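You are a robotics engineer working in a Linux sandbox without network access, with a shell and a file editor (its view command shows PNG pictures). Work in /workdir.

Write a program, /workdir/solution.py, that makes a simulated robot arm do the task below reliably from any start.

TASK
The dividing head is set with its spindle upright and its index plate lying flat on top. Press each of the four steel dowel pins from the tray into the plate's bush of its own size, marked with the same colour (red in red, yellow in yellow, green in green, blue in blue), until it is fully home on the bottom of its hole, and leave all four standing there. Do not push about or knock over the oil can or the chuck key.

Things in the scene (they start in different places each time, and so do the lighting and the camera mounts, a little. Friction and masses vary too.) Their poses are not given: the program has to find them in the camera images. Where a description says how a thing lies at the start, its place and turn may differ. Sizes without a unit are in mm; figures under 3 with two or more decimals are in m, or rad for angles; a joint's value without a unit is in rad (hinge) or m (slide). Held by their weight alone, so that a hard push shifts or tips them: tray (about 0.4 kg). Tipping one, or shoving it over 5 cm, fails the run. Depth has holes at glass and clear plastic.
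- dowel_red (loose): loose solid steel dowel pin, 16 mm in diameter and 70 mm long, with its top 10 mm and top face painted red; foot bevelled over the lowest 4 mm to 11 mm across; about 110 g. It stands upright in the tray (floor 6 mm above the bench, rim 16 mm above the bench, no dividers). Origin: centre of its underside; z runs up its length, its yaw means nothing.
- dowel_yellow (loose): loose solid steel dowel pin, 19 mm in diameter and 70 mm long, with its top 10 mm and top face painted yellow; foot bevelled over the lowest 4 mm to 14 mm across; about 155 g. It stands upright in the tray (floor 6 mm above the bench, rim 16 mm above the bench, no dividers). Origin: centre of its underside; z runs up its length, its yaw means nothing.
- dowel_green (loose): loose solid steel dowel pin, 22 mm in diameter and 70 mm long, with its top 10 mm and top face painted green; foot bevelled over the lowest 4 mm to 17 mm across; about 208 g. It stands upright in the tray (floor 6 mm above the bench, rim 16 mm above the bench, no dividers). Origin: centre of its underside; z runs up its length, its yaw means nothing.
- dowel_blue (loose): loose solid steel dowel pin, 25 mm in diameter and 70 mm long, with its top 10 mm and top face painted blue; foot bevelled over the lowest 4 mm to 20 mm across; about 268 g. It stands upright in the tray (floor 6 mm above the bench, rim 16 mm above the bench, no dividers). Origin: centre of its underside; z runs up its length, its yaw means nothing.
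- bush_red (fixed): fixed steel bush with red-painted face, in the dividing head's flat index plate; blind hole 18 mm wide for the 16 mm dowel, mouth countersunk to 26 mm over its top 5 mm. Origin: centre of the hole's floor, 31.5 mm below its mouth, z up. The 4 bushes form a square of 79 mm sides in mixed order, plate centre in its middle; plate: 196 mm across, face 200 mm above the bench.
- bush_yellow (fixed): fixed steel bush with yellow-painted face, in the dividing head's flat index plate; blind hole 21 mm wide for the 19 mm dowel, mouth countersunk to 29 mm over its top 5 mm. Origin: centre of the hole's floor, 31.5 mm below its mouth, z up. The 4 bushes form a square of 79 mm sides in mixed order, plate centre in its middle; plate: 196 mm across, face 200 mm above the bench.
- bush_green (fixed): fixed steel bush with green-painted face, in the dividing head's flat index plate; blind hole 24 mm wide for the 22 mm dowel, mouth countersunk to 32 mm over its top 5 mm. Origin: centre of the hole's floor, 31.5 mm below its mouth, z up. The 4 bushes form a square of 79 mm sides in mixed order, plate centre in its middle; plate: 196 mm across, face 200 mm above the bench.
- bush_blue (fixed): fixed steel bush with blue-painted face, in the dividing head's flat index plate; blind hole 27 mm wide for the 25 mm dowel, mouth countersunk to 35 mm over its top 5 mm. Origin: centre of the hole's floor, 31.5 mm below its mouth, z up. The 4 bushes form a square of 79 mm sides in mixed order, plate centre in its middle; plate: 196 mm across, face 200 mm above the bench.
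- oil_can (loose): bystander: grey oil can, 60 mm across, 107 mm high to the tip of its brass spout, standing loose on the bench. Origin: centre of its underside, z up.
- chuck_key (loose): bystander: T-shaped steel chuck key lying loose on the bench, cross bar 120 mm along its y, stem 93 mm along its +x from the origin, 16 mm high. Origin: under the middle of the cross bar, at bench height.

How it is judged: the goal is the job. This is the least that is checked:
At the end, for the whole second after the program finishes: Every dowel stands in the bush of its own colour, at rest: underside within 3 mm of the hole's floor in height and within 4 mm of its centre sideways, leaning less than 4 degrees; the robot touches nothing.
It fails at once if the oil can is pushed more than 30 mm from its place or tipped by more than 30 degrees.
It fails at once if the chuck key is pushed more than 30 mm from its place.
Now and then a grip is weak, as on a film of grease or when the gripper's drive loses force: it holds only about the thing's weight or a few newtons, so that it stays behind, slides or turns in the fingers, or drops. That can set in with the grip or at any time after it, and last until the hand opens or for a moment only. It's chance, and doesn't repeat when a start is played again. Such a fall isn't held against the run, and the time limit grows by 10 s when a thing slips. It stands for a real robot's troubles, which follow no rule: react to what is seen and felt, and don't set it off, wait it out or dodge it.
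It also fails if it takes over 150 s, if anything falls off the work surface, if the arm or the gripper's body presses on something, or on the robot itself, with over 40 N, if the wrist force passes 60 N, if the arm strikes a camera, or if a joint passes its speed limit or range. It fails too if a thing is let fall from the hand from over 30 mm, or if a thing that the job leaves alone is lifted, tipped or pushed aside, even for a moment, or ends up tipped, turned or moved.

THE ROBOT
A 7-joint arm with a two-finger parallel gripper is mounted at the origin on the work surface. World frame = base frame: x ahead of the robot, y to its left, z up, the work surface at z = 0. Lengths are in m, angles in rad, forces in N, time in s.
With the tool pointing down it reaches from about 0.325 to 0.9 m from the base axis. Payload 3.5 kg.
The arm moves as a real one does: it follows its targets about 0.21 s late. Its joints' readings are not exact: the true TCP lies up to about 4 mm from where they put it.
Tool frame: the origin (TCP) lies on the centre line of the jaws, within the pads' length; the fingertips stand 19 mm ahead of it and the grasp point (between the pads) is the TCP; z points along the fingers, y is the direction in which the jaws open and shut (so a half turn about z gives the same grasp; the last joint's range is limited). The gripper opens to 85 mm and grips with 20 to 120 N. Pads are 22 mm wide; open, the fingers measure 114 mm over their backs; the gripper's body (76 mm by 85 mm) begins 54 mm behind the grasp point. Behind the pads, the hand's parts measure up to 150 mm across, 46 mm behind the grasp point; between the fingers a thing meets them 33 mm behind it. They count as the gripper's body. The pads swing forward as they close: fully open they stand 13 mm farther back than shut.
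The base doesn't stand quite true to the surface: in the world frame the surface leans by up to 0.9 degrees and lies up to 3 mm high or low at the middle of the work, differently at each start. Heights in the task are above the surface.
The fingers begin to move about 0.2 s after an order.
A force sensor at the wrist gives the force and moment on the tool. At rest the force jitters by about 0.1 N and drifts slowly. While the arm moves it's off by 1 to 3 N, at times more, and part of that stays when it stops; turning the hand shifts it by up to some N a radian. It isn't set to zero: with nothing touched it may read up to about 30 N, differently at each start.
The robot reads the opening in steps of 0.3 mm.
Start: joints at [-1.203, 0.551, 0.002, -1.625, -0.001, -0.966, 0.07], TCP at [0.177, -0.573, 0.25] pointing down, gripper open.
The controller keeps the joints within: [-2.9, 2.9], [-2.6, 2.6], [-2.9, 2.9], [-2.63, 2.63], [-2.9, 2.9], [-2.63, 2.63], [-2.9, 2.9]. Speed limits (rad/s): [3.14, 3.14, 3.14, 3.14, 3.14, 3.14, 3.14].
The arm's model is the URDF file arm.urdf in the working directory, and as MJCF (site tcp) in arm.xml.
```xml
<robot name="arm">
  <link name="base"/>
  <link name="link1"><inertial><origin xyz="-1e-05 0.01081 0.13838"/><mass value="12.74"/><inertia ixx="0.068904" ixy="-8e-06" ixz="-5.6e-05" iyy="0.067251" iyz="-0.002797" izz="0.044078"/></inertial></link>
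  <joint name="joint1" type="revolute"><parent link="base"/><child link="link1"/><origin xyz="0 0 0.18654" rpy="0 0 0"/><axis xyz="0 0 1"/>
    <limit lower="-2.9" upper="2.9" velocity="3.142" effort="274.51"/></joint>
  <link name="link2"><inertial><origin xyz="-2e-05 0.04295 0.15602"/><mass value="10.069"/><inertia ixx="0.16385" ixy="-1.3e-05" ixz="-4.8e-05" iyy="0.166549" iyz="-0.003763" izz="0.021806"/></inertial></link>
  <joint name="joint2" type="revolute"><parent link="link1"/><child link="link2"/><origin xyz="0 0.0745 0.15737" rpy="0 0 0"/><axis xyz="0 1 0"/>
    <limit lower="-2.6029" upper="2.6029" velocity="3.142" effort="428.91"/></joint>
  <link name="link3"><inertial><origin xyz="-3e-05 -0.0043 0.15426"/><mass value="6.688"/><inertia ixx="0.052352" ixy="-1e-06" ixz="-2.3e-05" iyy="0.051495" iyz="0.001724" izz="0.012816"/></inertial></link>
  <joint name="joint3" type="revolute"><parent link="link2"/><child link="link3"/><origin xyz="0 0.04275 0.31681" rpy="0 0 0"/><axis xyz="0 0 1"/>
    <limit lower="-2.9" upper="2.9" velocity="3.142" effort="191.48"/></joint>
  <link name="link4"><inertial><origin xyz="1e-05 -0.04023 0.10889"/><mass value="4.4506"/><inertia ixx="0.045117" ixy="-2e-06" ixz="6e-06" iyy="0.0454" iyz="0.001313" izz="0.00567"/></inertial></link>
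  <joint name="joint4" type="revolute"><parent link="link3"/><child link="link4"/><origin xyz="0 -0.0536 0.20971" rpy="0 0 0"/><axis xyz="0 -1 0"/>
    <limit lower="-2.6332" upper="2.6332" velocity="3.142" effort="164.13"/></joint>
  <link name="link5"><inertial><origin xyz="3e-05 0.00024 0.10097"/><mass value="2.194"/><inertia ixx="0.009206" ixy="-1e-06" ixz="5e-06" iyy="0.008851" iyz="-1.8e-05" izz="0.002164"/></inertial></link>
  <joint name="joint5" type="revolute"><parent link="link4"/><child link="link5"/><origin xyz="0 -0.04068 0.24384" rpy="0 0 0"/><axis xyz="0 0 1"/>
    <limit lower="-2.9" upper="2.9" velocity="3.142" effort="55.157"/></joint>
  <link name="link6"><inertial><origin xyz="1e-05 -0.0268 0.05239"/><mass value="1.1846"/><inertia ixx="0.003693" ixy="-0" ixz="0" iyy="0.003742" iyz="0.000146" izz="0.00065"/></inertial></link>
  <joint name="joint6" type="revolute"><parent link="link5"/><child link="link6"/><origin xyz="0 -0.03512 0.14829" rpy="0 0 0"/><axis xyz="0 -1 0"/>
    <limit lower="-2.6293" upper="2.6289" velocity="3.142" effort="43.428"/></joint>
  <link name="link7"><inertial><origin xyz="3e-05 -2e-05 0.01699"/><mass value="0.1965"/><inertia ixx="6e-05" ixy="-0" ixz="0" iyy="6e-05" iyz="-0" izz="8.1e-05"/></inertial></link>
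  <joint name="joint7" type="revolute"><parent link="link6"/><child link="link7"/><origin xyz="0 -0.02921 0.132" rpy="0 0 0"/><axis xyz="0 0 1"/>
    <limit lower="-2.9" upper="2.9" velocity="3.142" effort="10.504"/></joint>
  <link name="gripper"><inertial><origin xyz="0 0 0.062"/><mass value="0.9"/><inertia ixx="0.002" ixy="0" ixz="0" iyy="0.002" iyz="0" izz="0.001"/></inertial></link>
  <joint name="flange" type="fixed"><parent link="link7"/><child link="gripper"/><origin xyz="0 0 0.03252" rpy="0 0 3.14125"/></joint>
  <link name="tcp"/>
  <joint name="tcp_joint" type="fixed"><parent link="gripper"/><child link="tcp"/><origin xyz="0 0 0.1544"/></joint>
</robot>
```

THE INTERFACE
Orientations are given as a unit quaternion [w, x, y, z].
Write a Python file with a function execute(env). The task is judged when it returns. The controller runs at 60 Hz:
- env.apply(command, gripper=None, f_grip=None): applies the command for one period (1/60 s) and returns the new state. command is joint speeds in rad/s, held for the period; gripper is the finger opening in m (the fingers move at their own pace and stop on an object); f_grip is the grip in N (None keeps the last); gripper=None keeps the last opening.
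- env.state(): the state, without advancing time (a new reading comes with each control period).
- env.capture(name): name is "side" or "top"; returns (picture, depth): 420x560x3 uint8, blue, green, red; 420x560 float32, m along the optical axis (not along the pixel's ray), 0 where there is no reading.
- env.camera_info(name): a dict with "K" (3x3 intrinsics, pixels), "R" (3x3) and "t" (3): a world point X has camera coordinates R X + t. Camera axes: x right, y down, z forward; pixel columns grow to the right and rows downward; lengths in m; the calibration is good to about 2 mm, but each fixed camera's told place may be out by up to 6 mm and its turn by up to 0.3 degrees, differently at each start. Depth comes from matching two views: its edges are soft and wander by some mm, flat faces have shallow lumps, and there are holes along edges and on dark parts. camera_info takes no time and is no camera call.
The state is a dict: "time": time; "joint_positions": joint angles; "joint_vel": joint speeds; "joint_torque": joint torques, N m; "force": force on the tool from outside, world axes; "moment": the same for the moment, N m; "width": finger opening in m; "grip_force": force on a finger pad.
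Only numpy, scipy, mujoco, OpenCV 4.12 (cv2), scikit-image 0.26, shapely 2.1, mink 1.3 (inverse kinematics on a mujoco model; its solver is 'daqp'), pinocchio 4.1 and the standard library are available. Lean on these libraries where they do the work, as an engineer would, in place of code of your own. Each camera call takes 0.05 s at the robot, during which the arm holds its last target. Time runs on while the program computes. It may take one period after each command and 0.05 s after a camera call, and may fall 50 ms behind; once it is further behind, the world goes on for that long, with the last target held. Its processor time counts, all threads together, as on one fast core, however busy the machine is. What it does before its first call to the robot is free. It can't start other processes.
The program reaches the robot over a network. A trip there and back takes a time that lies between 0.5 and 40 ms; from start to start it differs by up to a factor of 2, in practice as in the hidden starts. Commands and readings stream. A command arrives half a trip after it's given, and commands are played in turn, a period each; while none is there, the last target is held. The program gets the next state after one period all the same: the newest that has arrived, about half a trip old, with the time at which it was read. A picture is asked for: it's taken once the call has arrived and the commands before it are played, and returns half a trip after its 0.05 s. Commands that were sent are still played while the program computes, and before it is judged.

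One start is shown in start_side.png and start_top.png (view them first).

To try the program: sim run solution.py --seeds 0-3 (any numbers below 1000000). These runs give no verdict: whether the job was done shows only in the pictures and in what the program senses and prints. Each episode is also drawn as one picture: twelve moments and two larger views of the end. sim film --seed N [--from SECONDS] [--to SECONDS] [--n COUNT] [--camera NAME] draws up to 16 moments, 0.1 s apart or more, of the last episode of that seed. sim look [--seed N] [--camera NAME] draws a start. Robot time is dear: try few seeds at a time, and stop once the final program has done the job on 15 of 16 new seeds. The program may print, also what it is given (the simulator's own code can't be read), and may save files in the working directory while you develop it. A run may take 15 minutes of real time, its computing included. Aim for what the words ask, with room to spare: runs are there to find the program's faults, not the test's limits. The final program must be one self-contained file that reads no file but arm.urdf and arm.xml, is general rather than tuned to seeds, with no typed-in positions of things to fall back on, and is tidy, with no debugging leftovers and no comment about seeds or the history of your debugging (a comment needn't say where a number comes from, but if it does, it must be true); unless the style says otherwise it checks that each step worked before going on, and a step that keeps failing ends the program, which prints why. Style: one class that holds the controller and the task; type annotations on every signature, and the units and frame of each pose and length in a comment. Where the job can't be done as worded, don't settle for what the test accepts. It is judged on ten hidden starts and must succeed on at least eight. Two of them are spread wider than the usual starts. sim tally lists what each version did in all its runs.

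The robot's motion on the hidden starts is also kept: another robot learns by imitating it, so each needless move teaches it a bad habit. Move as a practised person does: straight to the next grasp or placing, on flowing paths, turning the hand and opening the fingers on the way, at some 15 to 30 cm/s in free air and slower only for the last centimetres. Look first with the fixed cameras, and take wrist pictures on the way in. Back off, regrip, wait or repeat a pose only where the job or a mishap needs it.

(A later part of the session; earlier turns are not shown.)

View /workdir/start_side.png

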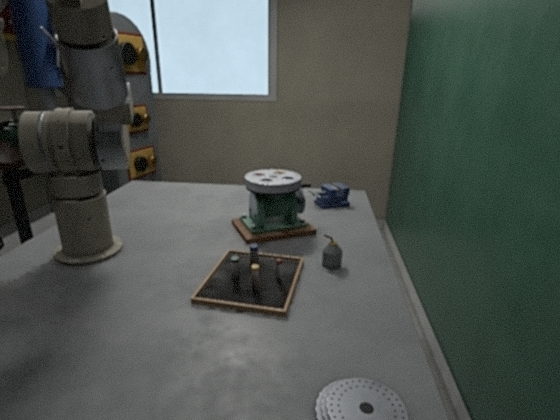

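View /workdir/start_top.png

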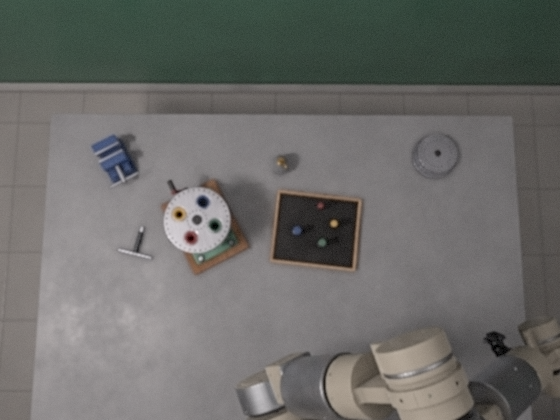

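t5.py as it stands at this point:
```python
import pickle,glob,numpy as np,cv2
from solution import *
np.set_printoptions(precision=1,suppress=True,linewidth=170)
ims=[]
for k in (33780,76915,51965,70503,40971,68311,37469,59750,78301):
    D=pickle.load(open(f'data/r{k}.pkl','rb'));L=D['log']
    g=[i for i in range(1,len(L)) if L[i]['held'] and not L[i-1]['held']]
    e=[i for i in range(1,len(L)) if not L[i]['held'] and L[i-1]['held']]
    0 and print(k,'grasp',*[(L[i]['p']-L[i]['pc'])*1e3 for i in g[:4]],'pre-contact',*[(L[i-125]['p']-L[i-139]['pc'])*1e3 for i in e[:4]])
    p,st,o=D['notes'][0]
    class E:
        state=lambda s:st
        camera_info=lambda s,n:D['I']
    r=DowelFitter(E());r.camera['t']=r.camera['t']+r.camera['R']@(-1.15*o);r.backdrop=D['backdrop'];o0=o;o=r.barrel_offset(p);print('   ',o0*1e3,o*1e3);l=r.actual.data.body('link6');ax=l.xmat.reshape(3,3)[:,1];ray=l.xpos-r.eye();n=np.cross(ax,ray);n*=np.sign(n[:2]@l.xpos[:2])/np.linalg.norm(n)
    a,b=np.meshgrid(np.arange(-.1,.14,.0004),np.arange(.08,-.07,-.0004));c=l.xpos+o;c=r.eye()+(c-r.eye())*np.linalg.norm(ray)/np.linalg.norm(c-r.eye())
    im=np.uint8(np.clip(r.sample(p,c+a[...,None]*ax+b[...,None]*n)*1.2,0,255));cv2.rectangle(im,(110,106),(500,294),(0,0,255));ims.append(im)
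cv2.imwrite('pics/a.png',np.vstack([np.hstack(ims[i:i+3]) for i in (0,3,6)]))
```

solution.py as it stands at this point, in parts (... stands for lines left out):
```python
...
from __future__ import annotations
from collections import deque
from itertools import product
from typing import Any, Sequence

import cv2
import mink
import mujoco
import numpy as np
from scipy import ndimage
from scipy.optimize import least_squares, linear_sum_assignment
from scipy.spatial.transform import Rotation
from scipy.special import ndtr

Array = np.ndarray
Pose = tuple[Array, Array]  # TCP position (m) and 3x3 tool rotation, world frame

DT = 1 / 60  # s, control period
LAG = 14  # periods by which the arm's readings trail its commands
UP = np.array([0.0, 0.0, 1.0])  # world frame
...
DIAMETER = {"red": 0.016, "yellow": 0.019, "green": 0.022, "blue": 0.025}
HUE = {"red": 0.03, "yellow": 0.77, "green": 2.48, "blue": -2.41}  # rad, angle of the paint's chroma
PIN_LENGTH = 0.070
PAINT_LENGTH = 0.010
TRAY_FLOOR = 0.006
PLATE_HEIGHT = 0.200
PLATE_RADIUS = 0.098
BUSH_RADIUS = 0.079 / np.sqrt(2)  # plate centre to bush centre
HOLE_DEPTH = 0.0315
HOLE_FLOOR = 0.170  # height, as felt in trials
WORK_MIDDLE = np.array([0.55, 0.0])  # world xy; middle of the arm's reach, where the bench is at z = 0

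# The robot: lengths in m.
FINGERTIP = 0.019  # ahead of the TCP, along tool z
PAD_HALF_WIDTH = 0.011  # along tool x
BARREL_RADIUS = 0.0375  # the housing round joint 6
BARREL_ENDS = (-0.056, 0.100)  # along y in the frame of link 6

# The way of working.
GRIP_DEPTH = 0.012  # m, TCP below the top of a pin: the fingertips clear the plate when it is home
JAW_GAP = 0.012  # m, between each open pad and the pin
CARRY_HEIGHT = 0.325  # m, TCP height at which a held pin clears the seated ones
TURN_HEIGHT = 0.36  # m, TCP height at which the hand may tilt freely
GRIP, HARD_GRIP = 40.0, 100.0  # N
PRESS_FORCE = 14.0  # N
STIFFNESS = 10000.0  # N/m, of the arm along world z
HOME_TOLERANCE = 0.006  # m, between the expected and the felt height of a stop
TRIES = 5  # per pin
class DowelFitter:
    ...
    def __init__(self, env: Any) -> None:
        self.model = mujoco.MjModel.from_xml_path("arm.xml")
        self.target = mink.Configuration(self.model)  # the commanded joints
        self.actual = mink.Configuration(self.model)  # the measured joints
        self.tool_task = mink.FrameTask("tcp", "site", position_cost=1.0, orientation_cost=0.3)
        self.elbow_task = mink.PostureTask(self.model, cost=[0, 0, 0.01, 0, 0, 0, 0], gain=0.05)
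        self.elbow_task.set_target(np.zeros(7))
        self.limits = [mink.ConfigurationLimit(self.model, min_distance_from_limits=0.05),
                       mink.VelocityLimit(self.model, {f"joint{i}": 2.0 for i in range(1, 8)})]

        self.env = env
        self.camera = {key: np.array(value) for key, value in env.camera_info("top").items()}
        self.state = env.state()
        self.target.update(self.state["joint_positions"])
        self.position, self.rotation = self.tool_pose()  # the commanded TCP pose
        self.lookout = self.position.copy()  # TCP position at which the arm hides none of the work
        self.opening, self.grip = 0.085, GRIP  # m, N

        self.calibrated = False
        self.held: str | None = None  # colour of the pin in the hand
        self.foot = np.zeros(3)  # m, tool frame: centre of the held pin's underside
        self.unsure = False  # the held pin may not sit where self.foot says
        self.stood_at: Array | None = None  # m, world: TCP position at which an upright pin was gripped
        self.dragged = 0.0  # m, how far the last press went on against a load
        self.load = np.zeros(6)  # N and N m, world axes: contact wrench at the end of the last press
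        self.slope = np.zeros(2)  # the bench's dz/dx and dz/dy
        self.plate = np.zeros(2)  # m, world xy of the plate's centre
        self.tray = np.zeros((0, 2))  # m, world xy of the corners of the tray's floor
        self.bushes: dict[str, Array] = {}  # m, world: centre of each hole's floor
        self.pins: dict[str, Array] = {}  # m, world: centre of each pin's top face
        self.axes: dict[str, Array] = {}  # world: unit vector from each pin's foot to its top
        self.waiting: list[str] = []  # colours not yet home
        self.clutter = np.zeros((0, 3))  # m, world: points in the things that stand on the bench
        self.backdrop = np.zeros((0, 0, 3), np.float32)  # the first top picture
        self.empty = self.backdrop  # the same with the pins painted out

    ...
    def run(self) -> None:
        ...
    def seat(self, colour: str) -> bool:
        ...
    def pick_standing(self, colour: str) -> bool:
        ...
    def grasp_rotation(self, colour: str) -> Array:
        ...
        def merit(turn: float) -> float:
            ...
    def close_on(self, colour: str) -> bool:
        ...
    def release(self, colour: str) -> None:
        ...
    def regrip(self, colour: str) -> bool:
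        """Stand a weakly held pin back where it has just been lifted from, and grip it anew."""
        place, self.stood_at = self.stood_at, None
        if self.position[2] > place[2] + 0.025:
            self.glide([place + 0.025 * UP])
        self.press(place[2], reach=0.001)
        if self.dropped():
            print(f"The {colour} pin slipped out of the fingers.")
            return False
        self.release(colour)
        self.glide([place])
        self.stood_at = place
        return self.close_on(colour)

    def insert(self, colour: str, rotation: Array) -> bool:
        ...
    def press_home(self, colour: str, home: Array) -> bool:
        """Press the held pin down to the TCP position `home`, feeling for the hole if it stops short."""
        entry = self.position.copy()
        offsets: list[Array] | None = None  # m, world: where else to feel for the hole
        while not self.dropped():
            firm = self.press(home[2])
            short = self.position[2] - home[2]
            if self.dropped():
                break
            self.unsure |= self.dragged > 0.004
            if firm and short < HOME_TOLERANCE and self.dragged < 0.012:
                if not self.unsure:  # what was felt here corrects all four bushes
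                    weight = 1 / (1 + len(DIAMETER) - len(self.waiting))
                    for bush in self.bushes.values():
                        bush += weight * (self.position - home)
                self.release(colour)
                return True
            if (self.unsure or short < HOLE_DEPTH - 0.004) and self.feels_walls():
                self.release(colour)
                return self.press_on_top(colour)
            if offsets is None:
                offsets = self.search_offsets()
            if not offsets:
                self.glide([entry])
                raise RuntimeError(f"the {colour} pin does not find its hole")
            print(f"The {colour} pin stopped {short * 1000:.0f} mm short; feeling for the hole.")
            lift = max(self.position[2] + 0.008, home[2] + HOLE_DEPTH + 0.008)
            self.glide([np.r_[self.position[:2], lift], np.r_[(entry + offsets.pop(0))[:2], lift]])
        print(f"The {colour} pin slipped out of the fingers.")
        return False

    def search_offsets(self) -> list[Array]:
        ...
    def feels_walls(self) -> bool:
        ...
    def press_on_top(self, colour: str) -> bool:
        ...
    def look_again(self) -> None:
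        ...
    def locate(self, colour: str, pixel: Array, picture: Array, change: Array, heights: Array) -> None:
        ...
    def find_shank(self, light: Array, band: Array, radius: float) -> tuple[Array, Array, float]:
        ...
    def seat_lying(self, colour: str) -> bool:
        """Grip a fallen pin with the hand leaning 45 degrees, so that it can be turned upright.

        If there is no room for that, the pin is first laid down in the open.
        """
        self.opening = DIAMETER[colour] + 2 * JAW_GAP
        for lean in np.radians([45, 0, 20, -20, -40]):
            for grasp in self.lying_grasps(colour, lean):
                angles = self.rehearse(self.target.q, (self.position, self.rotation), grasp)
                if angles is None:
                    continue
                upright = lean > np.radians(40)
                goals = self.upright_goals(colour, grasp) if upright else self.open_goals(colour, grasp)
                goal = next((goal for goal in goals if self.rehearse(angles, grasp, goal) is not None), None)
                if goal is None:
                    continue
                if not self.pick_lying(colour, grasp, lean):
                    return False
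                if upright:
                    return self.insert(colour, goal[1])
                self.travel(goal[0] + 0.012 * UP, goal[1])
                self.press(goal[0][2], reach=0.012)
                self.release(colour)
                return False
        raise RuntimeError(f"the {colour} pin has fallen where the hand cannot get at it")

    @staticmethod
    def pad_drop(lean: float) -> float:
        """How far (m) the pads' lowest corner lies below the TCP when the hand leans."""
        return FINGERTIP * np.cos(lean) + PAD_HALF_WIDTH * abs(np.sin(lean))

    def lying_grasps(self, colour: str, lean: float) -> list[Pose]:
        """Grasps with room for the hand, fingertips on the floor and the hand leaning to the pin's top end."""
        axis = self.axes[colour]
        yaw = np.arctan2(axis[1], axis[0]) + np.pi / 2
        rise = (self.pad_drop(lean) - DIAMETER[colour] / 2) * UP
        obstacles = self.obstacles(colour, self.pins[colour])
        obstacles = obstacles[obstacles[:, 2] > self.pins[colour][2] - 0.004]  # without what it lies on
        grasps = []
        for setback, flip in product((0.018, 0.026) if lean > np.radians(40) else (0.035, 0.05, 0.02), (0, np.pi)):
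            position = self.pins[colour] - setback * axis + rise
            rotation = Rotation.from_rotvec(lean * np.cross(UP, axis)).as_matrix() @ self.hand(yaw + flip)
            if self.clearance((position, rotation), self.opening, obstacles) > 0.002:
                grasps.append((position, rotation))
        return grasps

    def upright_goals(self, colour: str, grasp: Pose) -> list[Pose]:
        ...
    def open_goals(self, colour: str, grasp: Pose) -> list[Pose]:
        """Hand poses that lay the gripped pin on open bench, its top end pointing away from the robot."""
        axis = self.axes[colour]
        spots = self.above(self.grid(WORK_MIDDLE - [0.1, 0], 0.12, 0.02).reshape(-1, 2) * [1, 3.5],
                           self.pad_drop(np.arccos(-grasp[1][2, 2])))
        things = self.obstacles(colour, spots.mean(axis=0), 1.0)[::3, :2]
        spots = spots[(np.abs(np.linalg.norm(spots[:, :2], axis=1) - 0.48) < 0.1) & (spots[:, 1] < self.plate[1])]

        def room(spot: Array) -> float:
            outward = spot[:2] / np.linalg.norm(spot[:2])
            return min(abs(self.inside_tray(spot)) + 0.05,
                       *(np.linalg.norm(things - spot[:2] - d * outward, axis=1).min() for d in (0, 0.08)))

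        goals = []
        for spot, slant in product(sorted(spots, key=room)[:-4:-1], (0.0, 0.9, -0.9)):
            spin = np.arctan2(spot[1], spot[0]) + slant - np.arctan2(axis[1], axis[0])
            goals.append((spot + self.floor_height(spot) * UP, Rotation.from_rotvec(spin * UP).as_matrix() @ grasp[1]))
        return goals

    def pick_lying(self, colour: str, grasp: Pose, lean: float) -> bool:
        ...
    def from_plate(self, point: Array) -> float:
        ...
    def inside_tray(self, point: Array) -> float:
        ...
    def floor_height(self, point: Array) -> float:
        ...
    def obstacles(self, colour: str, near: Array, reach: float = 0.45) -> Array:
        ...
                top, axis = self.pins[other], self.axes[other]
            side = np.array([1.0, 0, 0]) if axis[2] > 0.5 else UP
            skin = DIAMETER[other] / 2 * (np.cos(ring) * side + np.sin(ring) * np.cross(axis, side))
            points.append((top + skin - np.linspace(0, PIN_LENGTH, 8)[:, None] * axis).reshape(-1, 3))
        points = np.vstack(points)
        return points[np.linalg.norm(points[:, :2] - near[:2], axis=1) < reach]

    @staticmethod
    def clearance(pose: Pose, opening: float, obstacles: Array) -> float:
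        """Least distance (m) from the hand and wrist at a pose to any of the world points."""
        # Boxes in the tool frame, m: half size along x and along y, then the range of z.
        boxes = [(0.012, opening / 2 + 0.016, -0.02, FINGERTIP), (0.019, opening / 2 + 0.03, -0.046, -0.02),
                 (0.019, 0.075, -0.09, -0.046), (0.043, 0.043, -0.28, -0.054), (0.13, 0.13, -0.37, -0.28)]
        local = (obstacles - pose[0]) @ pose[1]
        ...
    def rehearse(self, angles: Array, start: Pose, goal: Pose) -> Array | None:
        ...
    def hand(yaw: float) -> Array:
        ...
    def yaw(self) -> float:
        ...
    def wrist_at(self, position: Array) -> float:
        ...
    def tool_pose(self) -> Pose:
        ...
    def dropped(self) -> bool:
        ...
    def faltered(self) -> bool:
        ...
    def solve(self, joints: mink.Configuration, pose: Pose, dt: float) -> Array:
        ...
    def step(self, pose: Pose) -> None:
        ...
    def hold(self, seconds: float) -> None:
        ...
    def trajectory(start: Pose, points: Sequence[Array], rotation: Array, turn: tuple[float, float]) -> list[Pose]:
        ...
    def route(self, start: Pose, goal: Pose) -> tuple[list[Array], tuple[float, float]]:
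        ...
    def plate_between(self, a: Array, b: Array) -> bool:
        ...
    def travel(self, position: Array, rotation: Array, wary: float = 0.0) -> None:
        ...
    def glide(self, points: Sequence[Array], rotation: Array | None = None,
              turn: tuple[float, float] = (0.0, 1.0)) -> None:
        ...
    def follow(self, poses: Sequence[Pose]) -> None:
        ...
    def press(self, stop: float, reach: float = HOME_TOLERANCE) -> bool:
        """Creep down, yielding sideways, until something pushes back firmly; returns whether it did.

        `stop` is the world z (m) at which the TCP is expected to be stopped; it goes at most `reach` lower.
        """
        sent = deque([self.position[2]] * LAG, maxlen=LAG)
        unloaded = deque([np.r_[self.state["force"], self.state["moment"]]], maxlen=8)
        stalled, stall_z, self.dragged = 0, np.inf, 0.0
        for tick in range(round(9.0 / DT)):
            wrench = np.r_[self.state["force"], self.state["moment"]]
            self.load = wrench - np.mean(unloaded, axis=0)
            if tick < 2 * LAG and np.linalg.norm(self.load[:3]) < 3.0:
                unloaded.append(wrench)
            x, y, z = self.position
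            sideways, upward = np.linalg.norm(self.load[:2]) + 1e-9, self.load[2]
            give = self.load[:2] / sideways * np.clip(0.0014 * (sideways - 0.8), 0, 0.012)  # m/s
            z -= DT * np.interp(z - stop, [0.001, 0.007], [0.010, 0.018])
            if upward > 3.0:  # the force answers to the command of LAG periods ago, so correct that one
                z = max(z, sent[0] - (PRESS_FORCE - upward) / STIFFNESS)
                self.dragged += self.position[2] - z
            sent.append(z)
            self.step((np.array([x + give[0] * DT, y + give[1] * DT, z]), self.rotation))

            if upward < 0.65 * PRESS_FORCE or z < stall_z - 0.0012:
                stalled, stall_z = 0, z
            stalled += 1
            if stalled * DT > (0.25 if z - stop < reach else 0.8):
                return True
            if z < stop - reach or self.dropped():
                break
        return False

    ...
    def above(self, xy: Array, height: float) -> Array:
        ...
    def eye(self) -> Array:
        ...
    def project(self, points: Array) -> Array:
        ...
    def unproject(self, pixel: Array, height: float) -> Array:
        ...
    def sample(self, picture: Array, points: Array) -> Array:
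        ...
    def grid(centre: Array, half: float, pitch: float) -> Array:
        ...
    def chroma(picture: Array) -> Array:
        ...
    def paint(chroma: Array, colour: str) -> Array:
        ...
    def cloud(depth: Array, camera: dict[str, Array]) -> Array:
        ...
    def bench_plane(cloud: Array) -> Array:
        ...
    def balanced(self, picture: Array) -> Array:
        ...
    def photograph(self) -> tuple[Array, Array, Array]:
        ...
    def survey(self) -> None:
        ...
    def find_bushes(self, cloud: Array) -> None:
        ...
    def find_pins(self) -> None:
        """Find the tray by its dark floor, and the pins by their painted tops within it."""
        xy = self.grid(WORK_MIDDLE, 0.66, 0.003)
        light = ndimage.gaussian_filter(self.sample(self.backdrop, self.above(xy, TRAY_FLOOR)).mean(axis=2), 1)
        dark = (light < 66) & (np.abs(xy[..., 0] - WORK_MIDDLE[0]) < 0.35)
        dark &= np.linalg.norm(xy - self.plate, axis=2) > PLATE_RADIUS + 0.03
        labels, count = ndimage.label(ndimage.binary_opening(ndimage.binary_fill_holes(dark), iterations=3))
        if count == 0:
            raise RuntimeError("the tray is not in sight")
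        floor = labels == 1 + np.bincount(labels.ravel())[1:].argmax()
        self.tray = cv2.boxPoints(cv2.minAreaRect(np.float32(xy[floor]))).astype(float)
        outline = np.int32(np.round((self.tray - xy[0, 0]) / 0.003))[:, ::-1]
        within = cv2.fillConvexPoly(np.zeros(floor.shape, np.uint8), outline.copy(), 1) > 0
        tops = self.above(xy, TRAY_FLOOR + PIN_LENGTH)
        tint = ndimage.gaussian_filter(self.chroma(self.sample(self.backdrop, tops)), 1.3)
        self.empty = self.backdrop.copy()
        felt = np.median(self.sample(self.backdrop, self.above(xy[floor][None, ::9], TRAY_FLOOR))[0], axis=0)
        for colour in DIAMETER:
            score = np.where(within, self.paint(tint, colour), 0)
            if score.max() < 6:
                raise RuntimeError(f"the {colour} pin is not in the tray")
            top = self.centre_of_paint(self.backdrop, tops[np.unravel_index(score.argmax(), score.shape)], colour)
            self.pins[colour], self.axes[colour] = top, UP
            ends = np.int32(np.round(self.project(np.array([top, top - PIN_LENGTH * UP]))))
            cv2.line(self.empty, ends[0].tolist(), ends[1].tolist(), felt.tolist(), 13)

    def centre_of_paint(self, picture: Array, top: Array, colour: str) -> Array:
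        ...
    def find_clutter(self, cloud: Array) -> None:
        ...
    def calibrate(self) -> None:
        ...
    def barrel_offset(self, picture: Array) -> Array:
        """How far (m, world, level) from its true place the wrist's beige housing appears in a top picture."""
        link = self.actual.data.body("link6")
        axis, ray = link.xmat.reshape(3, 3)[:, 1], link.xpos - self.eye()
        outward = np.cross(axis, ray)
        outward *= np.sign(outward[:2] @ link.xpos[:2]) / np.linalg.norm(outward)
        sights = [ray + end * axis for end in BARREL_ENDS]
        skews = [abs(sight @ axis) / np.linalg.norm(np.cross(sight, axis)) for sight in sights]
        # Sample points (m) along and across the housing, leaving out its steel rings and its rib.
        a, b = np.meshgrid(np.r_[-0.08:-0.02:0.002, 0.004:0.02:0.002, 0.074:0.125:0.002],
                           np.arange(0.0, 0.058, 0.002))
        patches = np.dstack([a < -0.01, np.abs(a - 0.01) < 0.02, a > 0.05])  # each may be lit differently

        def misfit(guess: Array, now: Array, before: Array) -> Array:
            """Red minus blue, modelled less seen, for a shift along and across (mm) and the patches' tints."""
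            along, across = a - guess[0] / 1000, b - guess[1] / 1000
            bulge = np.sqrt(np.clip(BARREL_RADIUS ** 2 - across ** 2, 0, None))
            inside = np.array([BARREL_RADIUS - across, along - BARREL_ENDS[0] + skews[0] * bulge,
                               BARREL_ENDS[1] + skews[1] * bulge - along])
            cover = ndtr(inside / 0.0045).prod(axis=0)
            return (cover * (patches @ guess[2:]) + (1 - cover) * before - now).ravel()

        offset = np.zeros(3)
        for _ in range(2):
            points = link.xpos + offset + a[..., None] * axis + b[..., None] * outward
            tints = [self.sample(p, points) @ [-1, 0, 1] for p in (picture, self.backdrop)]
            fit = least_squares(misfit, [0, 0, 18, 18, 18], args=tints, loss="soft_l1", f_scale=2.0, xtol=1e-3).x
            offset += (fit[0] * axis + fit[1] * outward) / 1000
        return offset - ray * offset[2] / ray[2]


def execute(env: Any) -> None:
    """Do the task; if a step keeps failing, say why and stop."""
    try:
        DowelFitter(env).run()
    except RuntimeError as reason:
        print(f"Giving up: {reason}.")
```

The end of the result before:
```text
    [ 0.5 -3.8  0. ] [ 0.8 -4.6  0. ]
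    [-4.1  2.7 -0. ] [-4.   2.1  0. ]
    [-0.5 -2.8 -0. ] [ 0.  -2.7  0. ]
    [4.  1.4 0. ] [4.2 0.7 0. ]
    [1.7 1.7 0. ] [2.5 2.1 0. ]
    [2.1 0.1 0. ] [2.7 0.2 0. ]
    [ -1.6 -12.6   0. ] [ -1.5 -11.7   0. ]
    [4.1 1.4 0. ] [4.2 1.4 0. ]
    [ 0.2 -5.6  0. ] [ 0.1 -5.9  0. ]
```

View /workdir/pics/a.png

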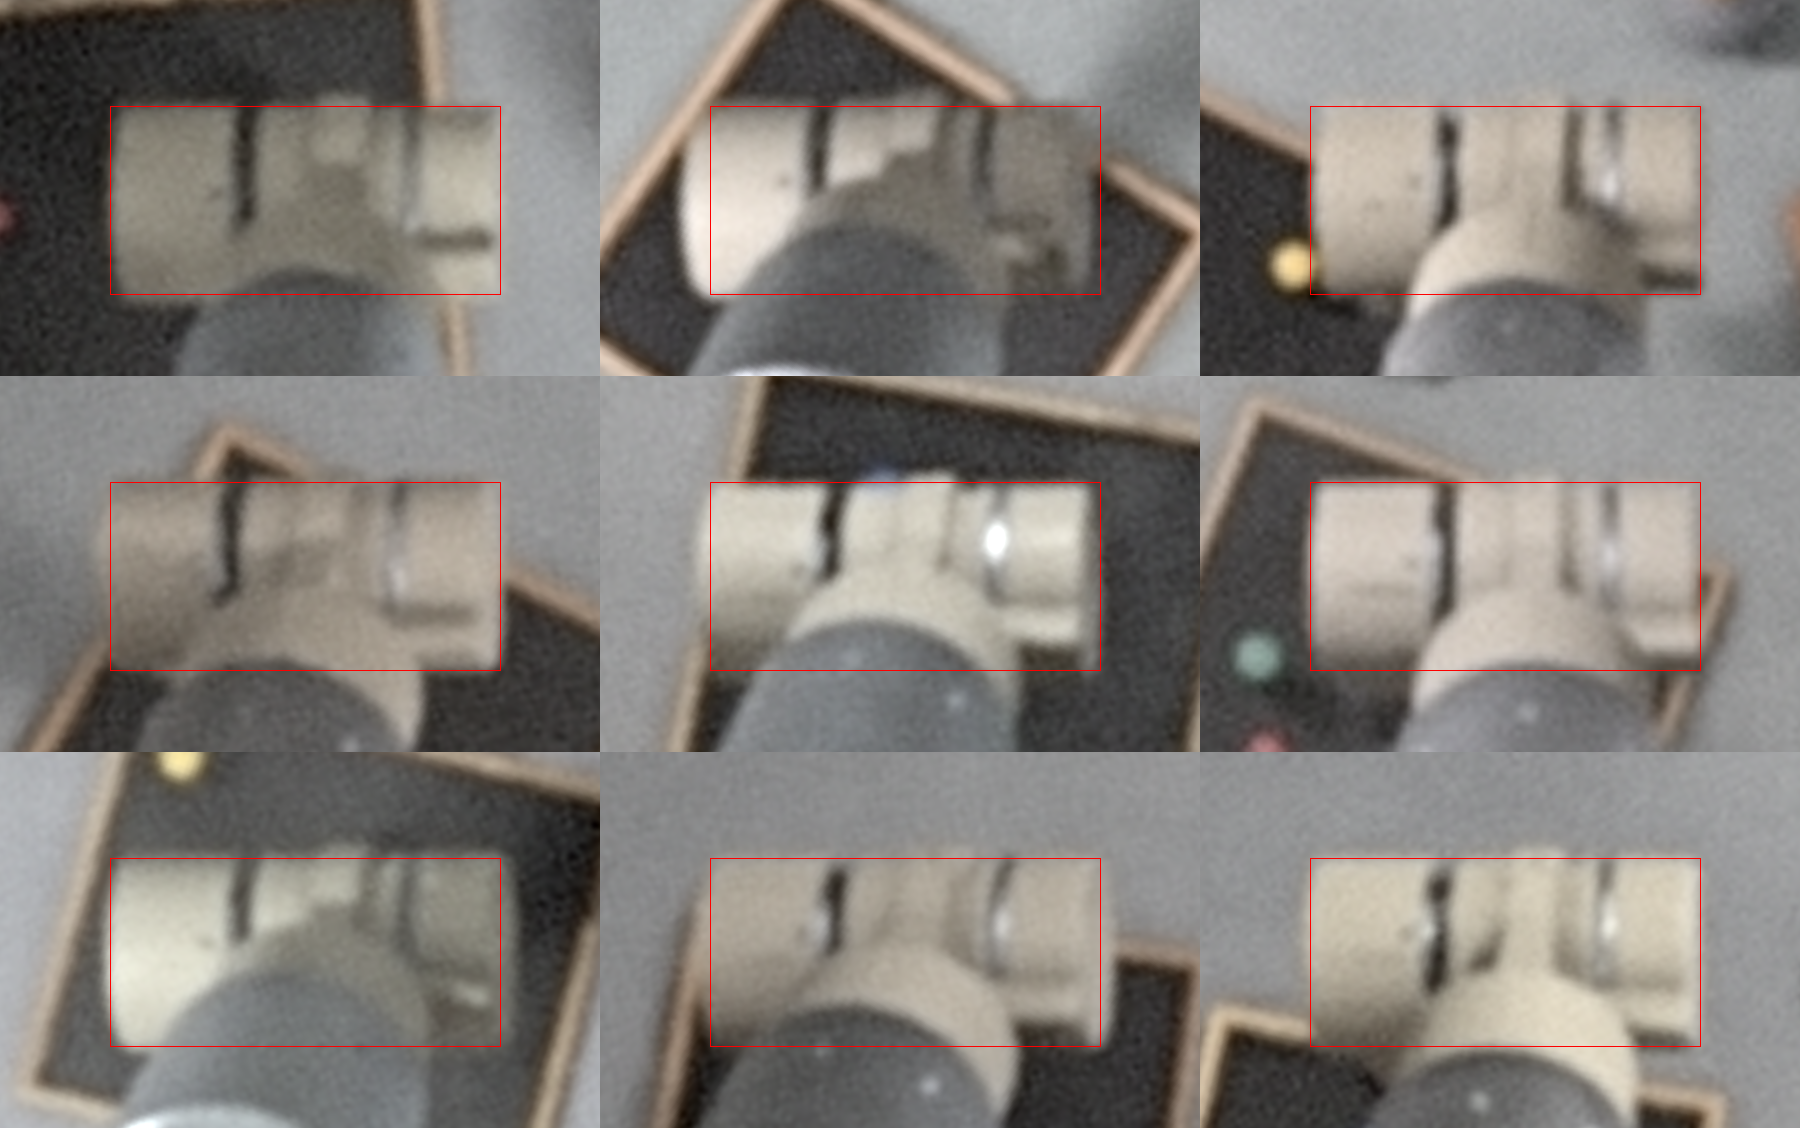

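```bash
cd /workdir; cp solution.py old.py; python - <<'E'
s=open('solution.py').read()
i=s.index("        sights = [ray");j=s.index("\n\ndef execute")
s=s[:i]+'''        skew = ray @ axis / np.linalg.norm(np.cross(ray, axis))
        shifts = np.arange(-0.022, 0.022, 0.00025)  # m, the candidates in either direction
        along = across = 0.0  # m, the offset along the housing's axis and away from the base
        for _ in range(2):
            # The far edge shows in red minus blue, as a blurred step from the housing to the backdrop.
            a, b = np.meshgrid(np.r_[-0.048:-0.016:0.002, 0.006:0.02:0.002, 0.074:0.092:0.002],
                               np.arange(0.014, 0.062, 0.002))
            points = link.xpos + (a[..., None] + along) * axis + (b[..., None] + across) * outward
            now, before = (self.sample(image, points) @ [-1, 0, 1] for image in (picture, self.backdrop))
            cover = ndtr((BARREL_RADIUS + shifts[:, None, None] - b) / 0.0045)
            own = now - (1 - cover) * before
            tint = np.clip((own * cover).sum(axis=1) / (cover ** 2).sum(axis=1), 6, 35)
            across += shifts[np.linalg.norm(own - cover * tint[:, None], axis=1).sum(axis=1).argmin()]
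            # The joint's gap is a dark arc round the housing.
            a, b = np.meshgrid(shifts + BARREL_GAP, np.arange(0.012, 0.031, 0.002))
            a -= skew * np.sqrt(BARREL_RADIUS ** 2 - b ** 2)
            points = link.xpos + a[..., None] * axis + (b[..., None] + across) * outward
            light = np.log(np.maximum(self.sample(picture, points).mean(axis=(0, 2)), 1))
            along = shifts[ndimage.gaussian_filter1d(light, 12, order=2, mode="nearest", truncate=6).argmax()]
        offset = along * axis + across * outward
        return offset - ray * offset[2] / ray[2]
'''+s[j:]
s=s.replace("BARREL_ENDS = (-0.056, 0.100)  # along y in the frame of link 6","BARREL_GAP = -0.004  # the dark gap in that housing, along y in the frame of link 6").replace("least_squares, ","")
s=s.replace("a -= skew","a += skew")
open('solution.py','w').write(s)
s=open('t5.py').read()
s=s.replace("print('   ',o0*1e3,o*1e3);l=r.actual.data.body('link6');ax=l.xmat.reshape(3,3)[:,1];","l=r.actual.data.body('link6');ax=l.xmat.reshape(3,3)[:,1];print(o0*1e3,o*1e3,'along diff %.1f'%((o-o0)@ax*1e3),'skew %.2f'%(ax@(l.xpos-r.eye())/1.25));")
open('t5.py','w').write(s)
E
python t5.py; sed -i 's/a += skew/a -= skew/' solution.py; echo; python t5.py
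```

View /workdir/pics/a.png

```text
[ 0.5 -3.8  0. ] [2.1 0.3 0. ] along diff 4.4 skew -0.11
[-4.1  2.7 -0. ] [-4.2 -1.3  0. ] along diff -3.5 skew -0.19
[-0.5 -2.8 -0. ] [1.2 3.6 0. ] along diff 6.5 skew -0.10
[4.  1.4 0. ] [5.8 2.2 0. ] along diff 1.5 skew -0.19
[1.7 1.7 0. ] [3.8 3.8 0. ] along diff 2.8 skew -0.18
[2.1 0.1 0. ] [3.1 4.2 0. ] along diff 4.1 skew -0.05
[ -1.6 -12.6   0. ] [ 0.8 -5.9  0. ] along diff 7.0 skew -0.18
[4.1 1.4 0. ] [7.5 6.1 0. ] along diff 5.8 skew -0.24
[ 0.2 -5.6  0. ] [ 1.3 -2.2  0. ] along diff 3.6 skew -0.13

[ 0.5 -3.8  0. ] [ 1.4 -6.2  0. ] along diff -2.2 skew -0.11
[-4.1  2.7 -0. ] [ -9.9 -11.6   0. ] along diff -15.3 skew -0.19
[-0.5 -2.8 -0. ] [ 0.2 -2.8  0. ] along diff 0.0 skew -0.10
[4.  1.4 0. ] [-0.6 -7.8  0. ] along diff -10.2 skew -0.19
[1.7 1.7 0. ] [-0.1 -6.2  0. ] along diff -8.0 skew -0.18
[2.1 0.1 0. ] [3.1 0.9 0. ] along diff 0.9 skew -0.05
[ -1.6 -12.6   0. ] [ -4.  -16.1   0. ] along diff -4.2 skew -0.18
[4.1 1.4 0. ] [-0.8 -6.3  0. ] along diff -9.2 skew -0.24
[ 0.2 -5.6  0. ] [-0.9 -9.9  0. ] along diff -4.4 skew -0.13
```

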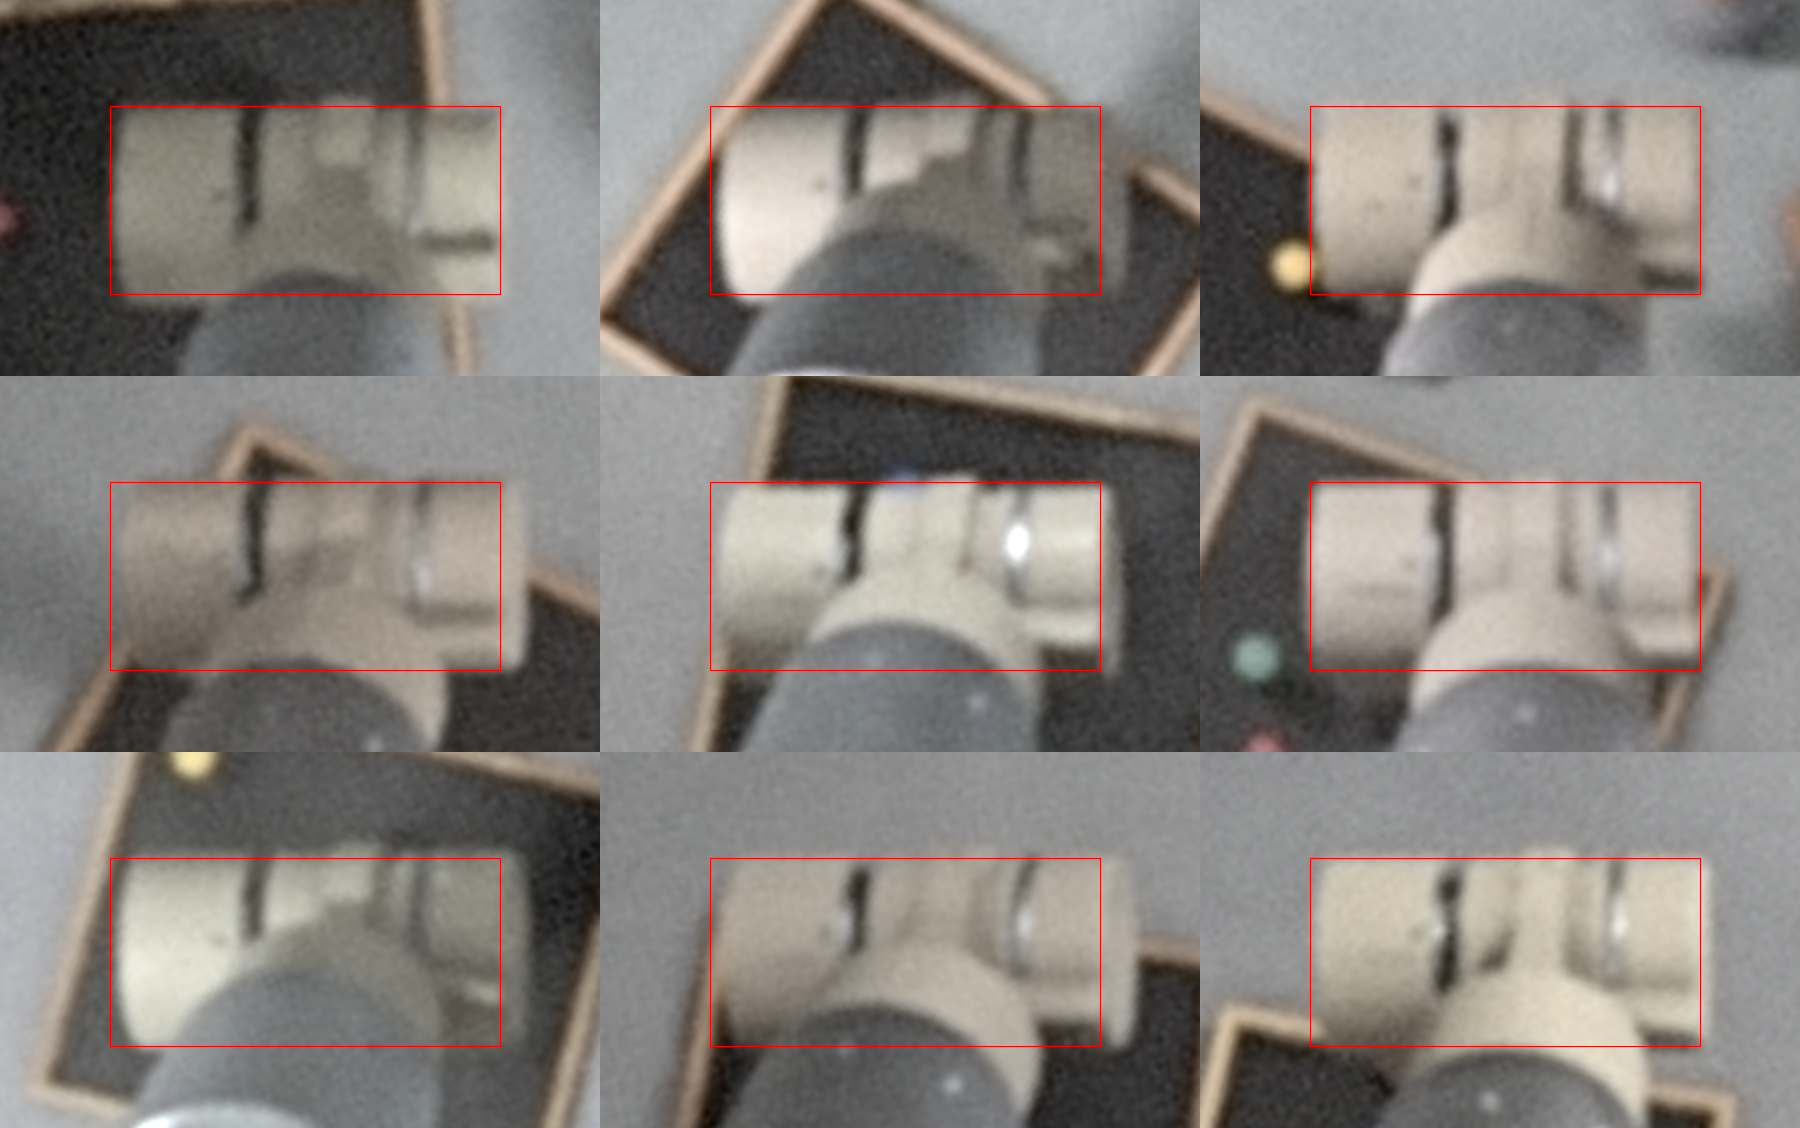

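```bash
cd /workdir; python - <<'E'
s=open('solution.py').read()
def rep(a,b):
    global s
    assert s.count(a)==1,a
    s=s.replace(a,b)
rep("a -= skew","a += skew");rep("BARREL_GAP = -0.004","BARREL_GAP = -0.003")
i=s.index("    @staticmethod\n    def pad_drop");j=s.index("    def lying_grasps")
s=s[:i]+s[j:]
rep("self.pad_drop(lean)","PAD_DROP")
rep(",\n                           self.pad_drop(np.arccos(-grasp[1][2, 2])))",", PAD_DROP)")
rep("PAD_HALF_WIDTH = 0.011  # along tool x","PAD_DROP = 0.018  # of the part-open pads' lowest point below the TCP, for leans up to 45 degrees")
rep("self.travel(goal[0] + 0.012 * UP","self.travel(goal[0] + 0.015 * UP")
rep('''            if upward > 3.0:''','''            if upward > 3.0 and z - stop < reach:  # at the stop, a sideways force is only friction
                give[:] = 0.0
            if upward > 3.0:''')
rep('''                    weight = 1 / (1 + len(DIAMETER) - len(self.waiting))
                    for bush in self.bushes.values():
                        bush += weight * (self.position - home)
''','''                    self.felt += 1
                    for bush in self.bushes.values():
                        bush += (self.position - home) / min(self.felt, 2)
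''')
rep("        self.calibrated = False\n","        self.calibrated = False\n        self.felt = 0  # how many holes have been felt with a sound grip\n")
rep("felt = np.median","lining = np.median");rep("felt.tolist()","lining.tolist()")
rep("self.press(place[2], reach=0.001)","self.press(place[2], reach=0.0005)")
open('solution.py','w').write(s)
E
python t5.py; time sim look --seed 100 --camera top; ls pics | tail -30
```

```text
[ 0.5 -3.8  0. ] [ 2.2 -0.7 -0. ] along diff 3.4 skew -0.11
[-4.1  2.7 -0. ] [-4.7 -2.2  0. ] along diff -4.5 skew -0.19
[-0.5 -2.8 -0. ] [1.1 2.6 0. ] along diff 5.5 skew -0.10
[4.  1.4 0. ] [5.3 1.3 0. ] along diff 0.5 skew -0.19
[1.7 1.7 0. ] [3.1 3.  0. ] along diff 1.8 skew -0.18
[2.1 0.1 0. ] [3.1 3.2 0. ] along diff 3.1 skew -0.05
[ -1.6 -12.6   0. ] [ 0.4 -6.9  0. ] along diff 6.0 skew -0.18
[4.1 1.4 0. ] [7.  5.2 0. ] along diff 4.8 skew -0.24
[ 0.2 -5.6  0. ] [ 1.1 -3.2  0. ] along diff 2.6 skew -0.13
picture: /workdir/pics/look_1.png
a.png
b.png
c.png
film_12_0.png
film_12_1.png
film_12_2.png
film_12_3.png
film_15_0.png
film_15_1.png
film_15_2.png
film_21_10.png
film_21_11.png
film_21_12.png
film_21_13.png
film_21_14.png
film_21_15.png
film_24_20.png
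film_24_21.png
film_24_22.png
film_7_2.png
film_8_2.png
look_1.png

real	0m4.361s
user	0m0.059s
sys	0m0.028s
```

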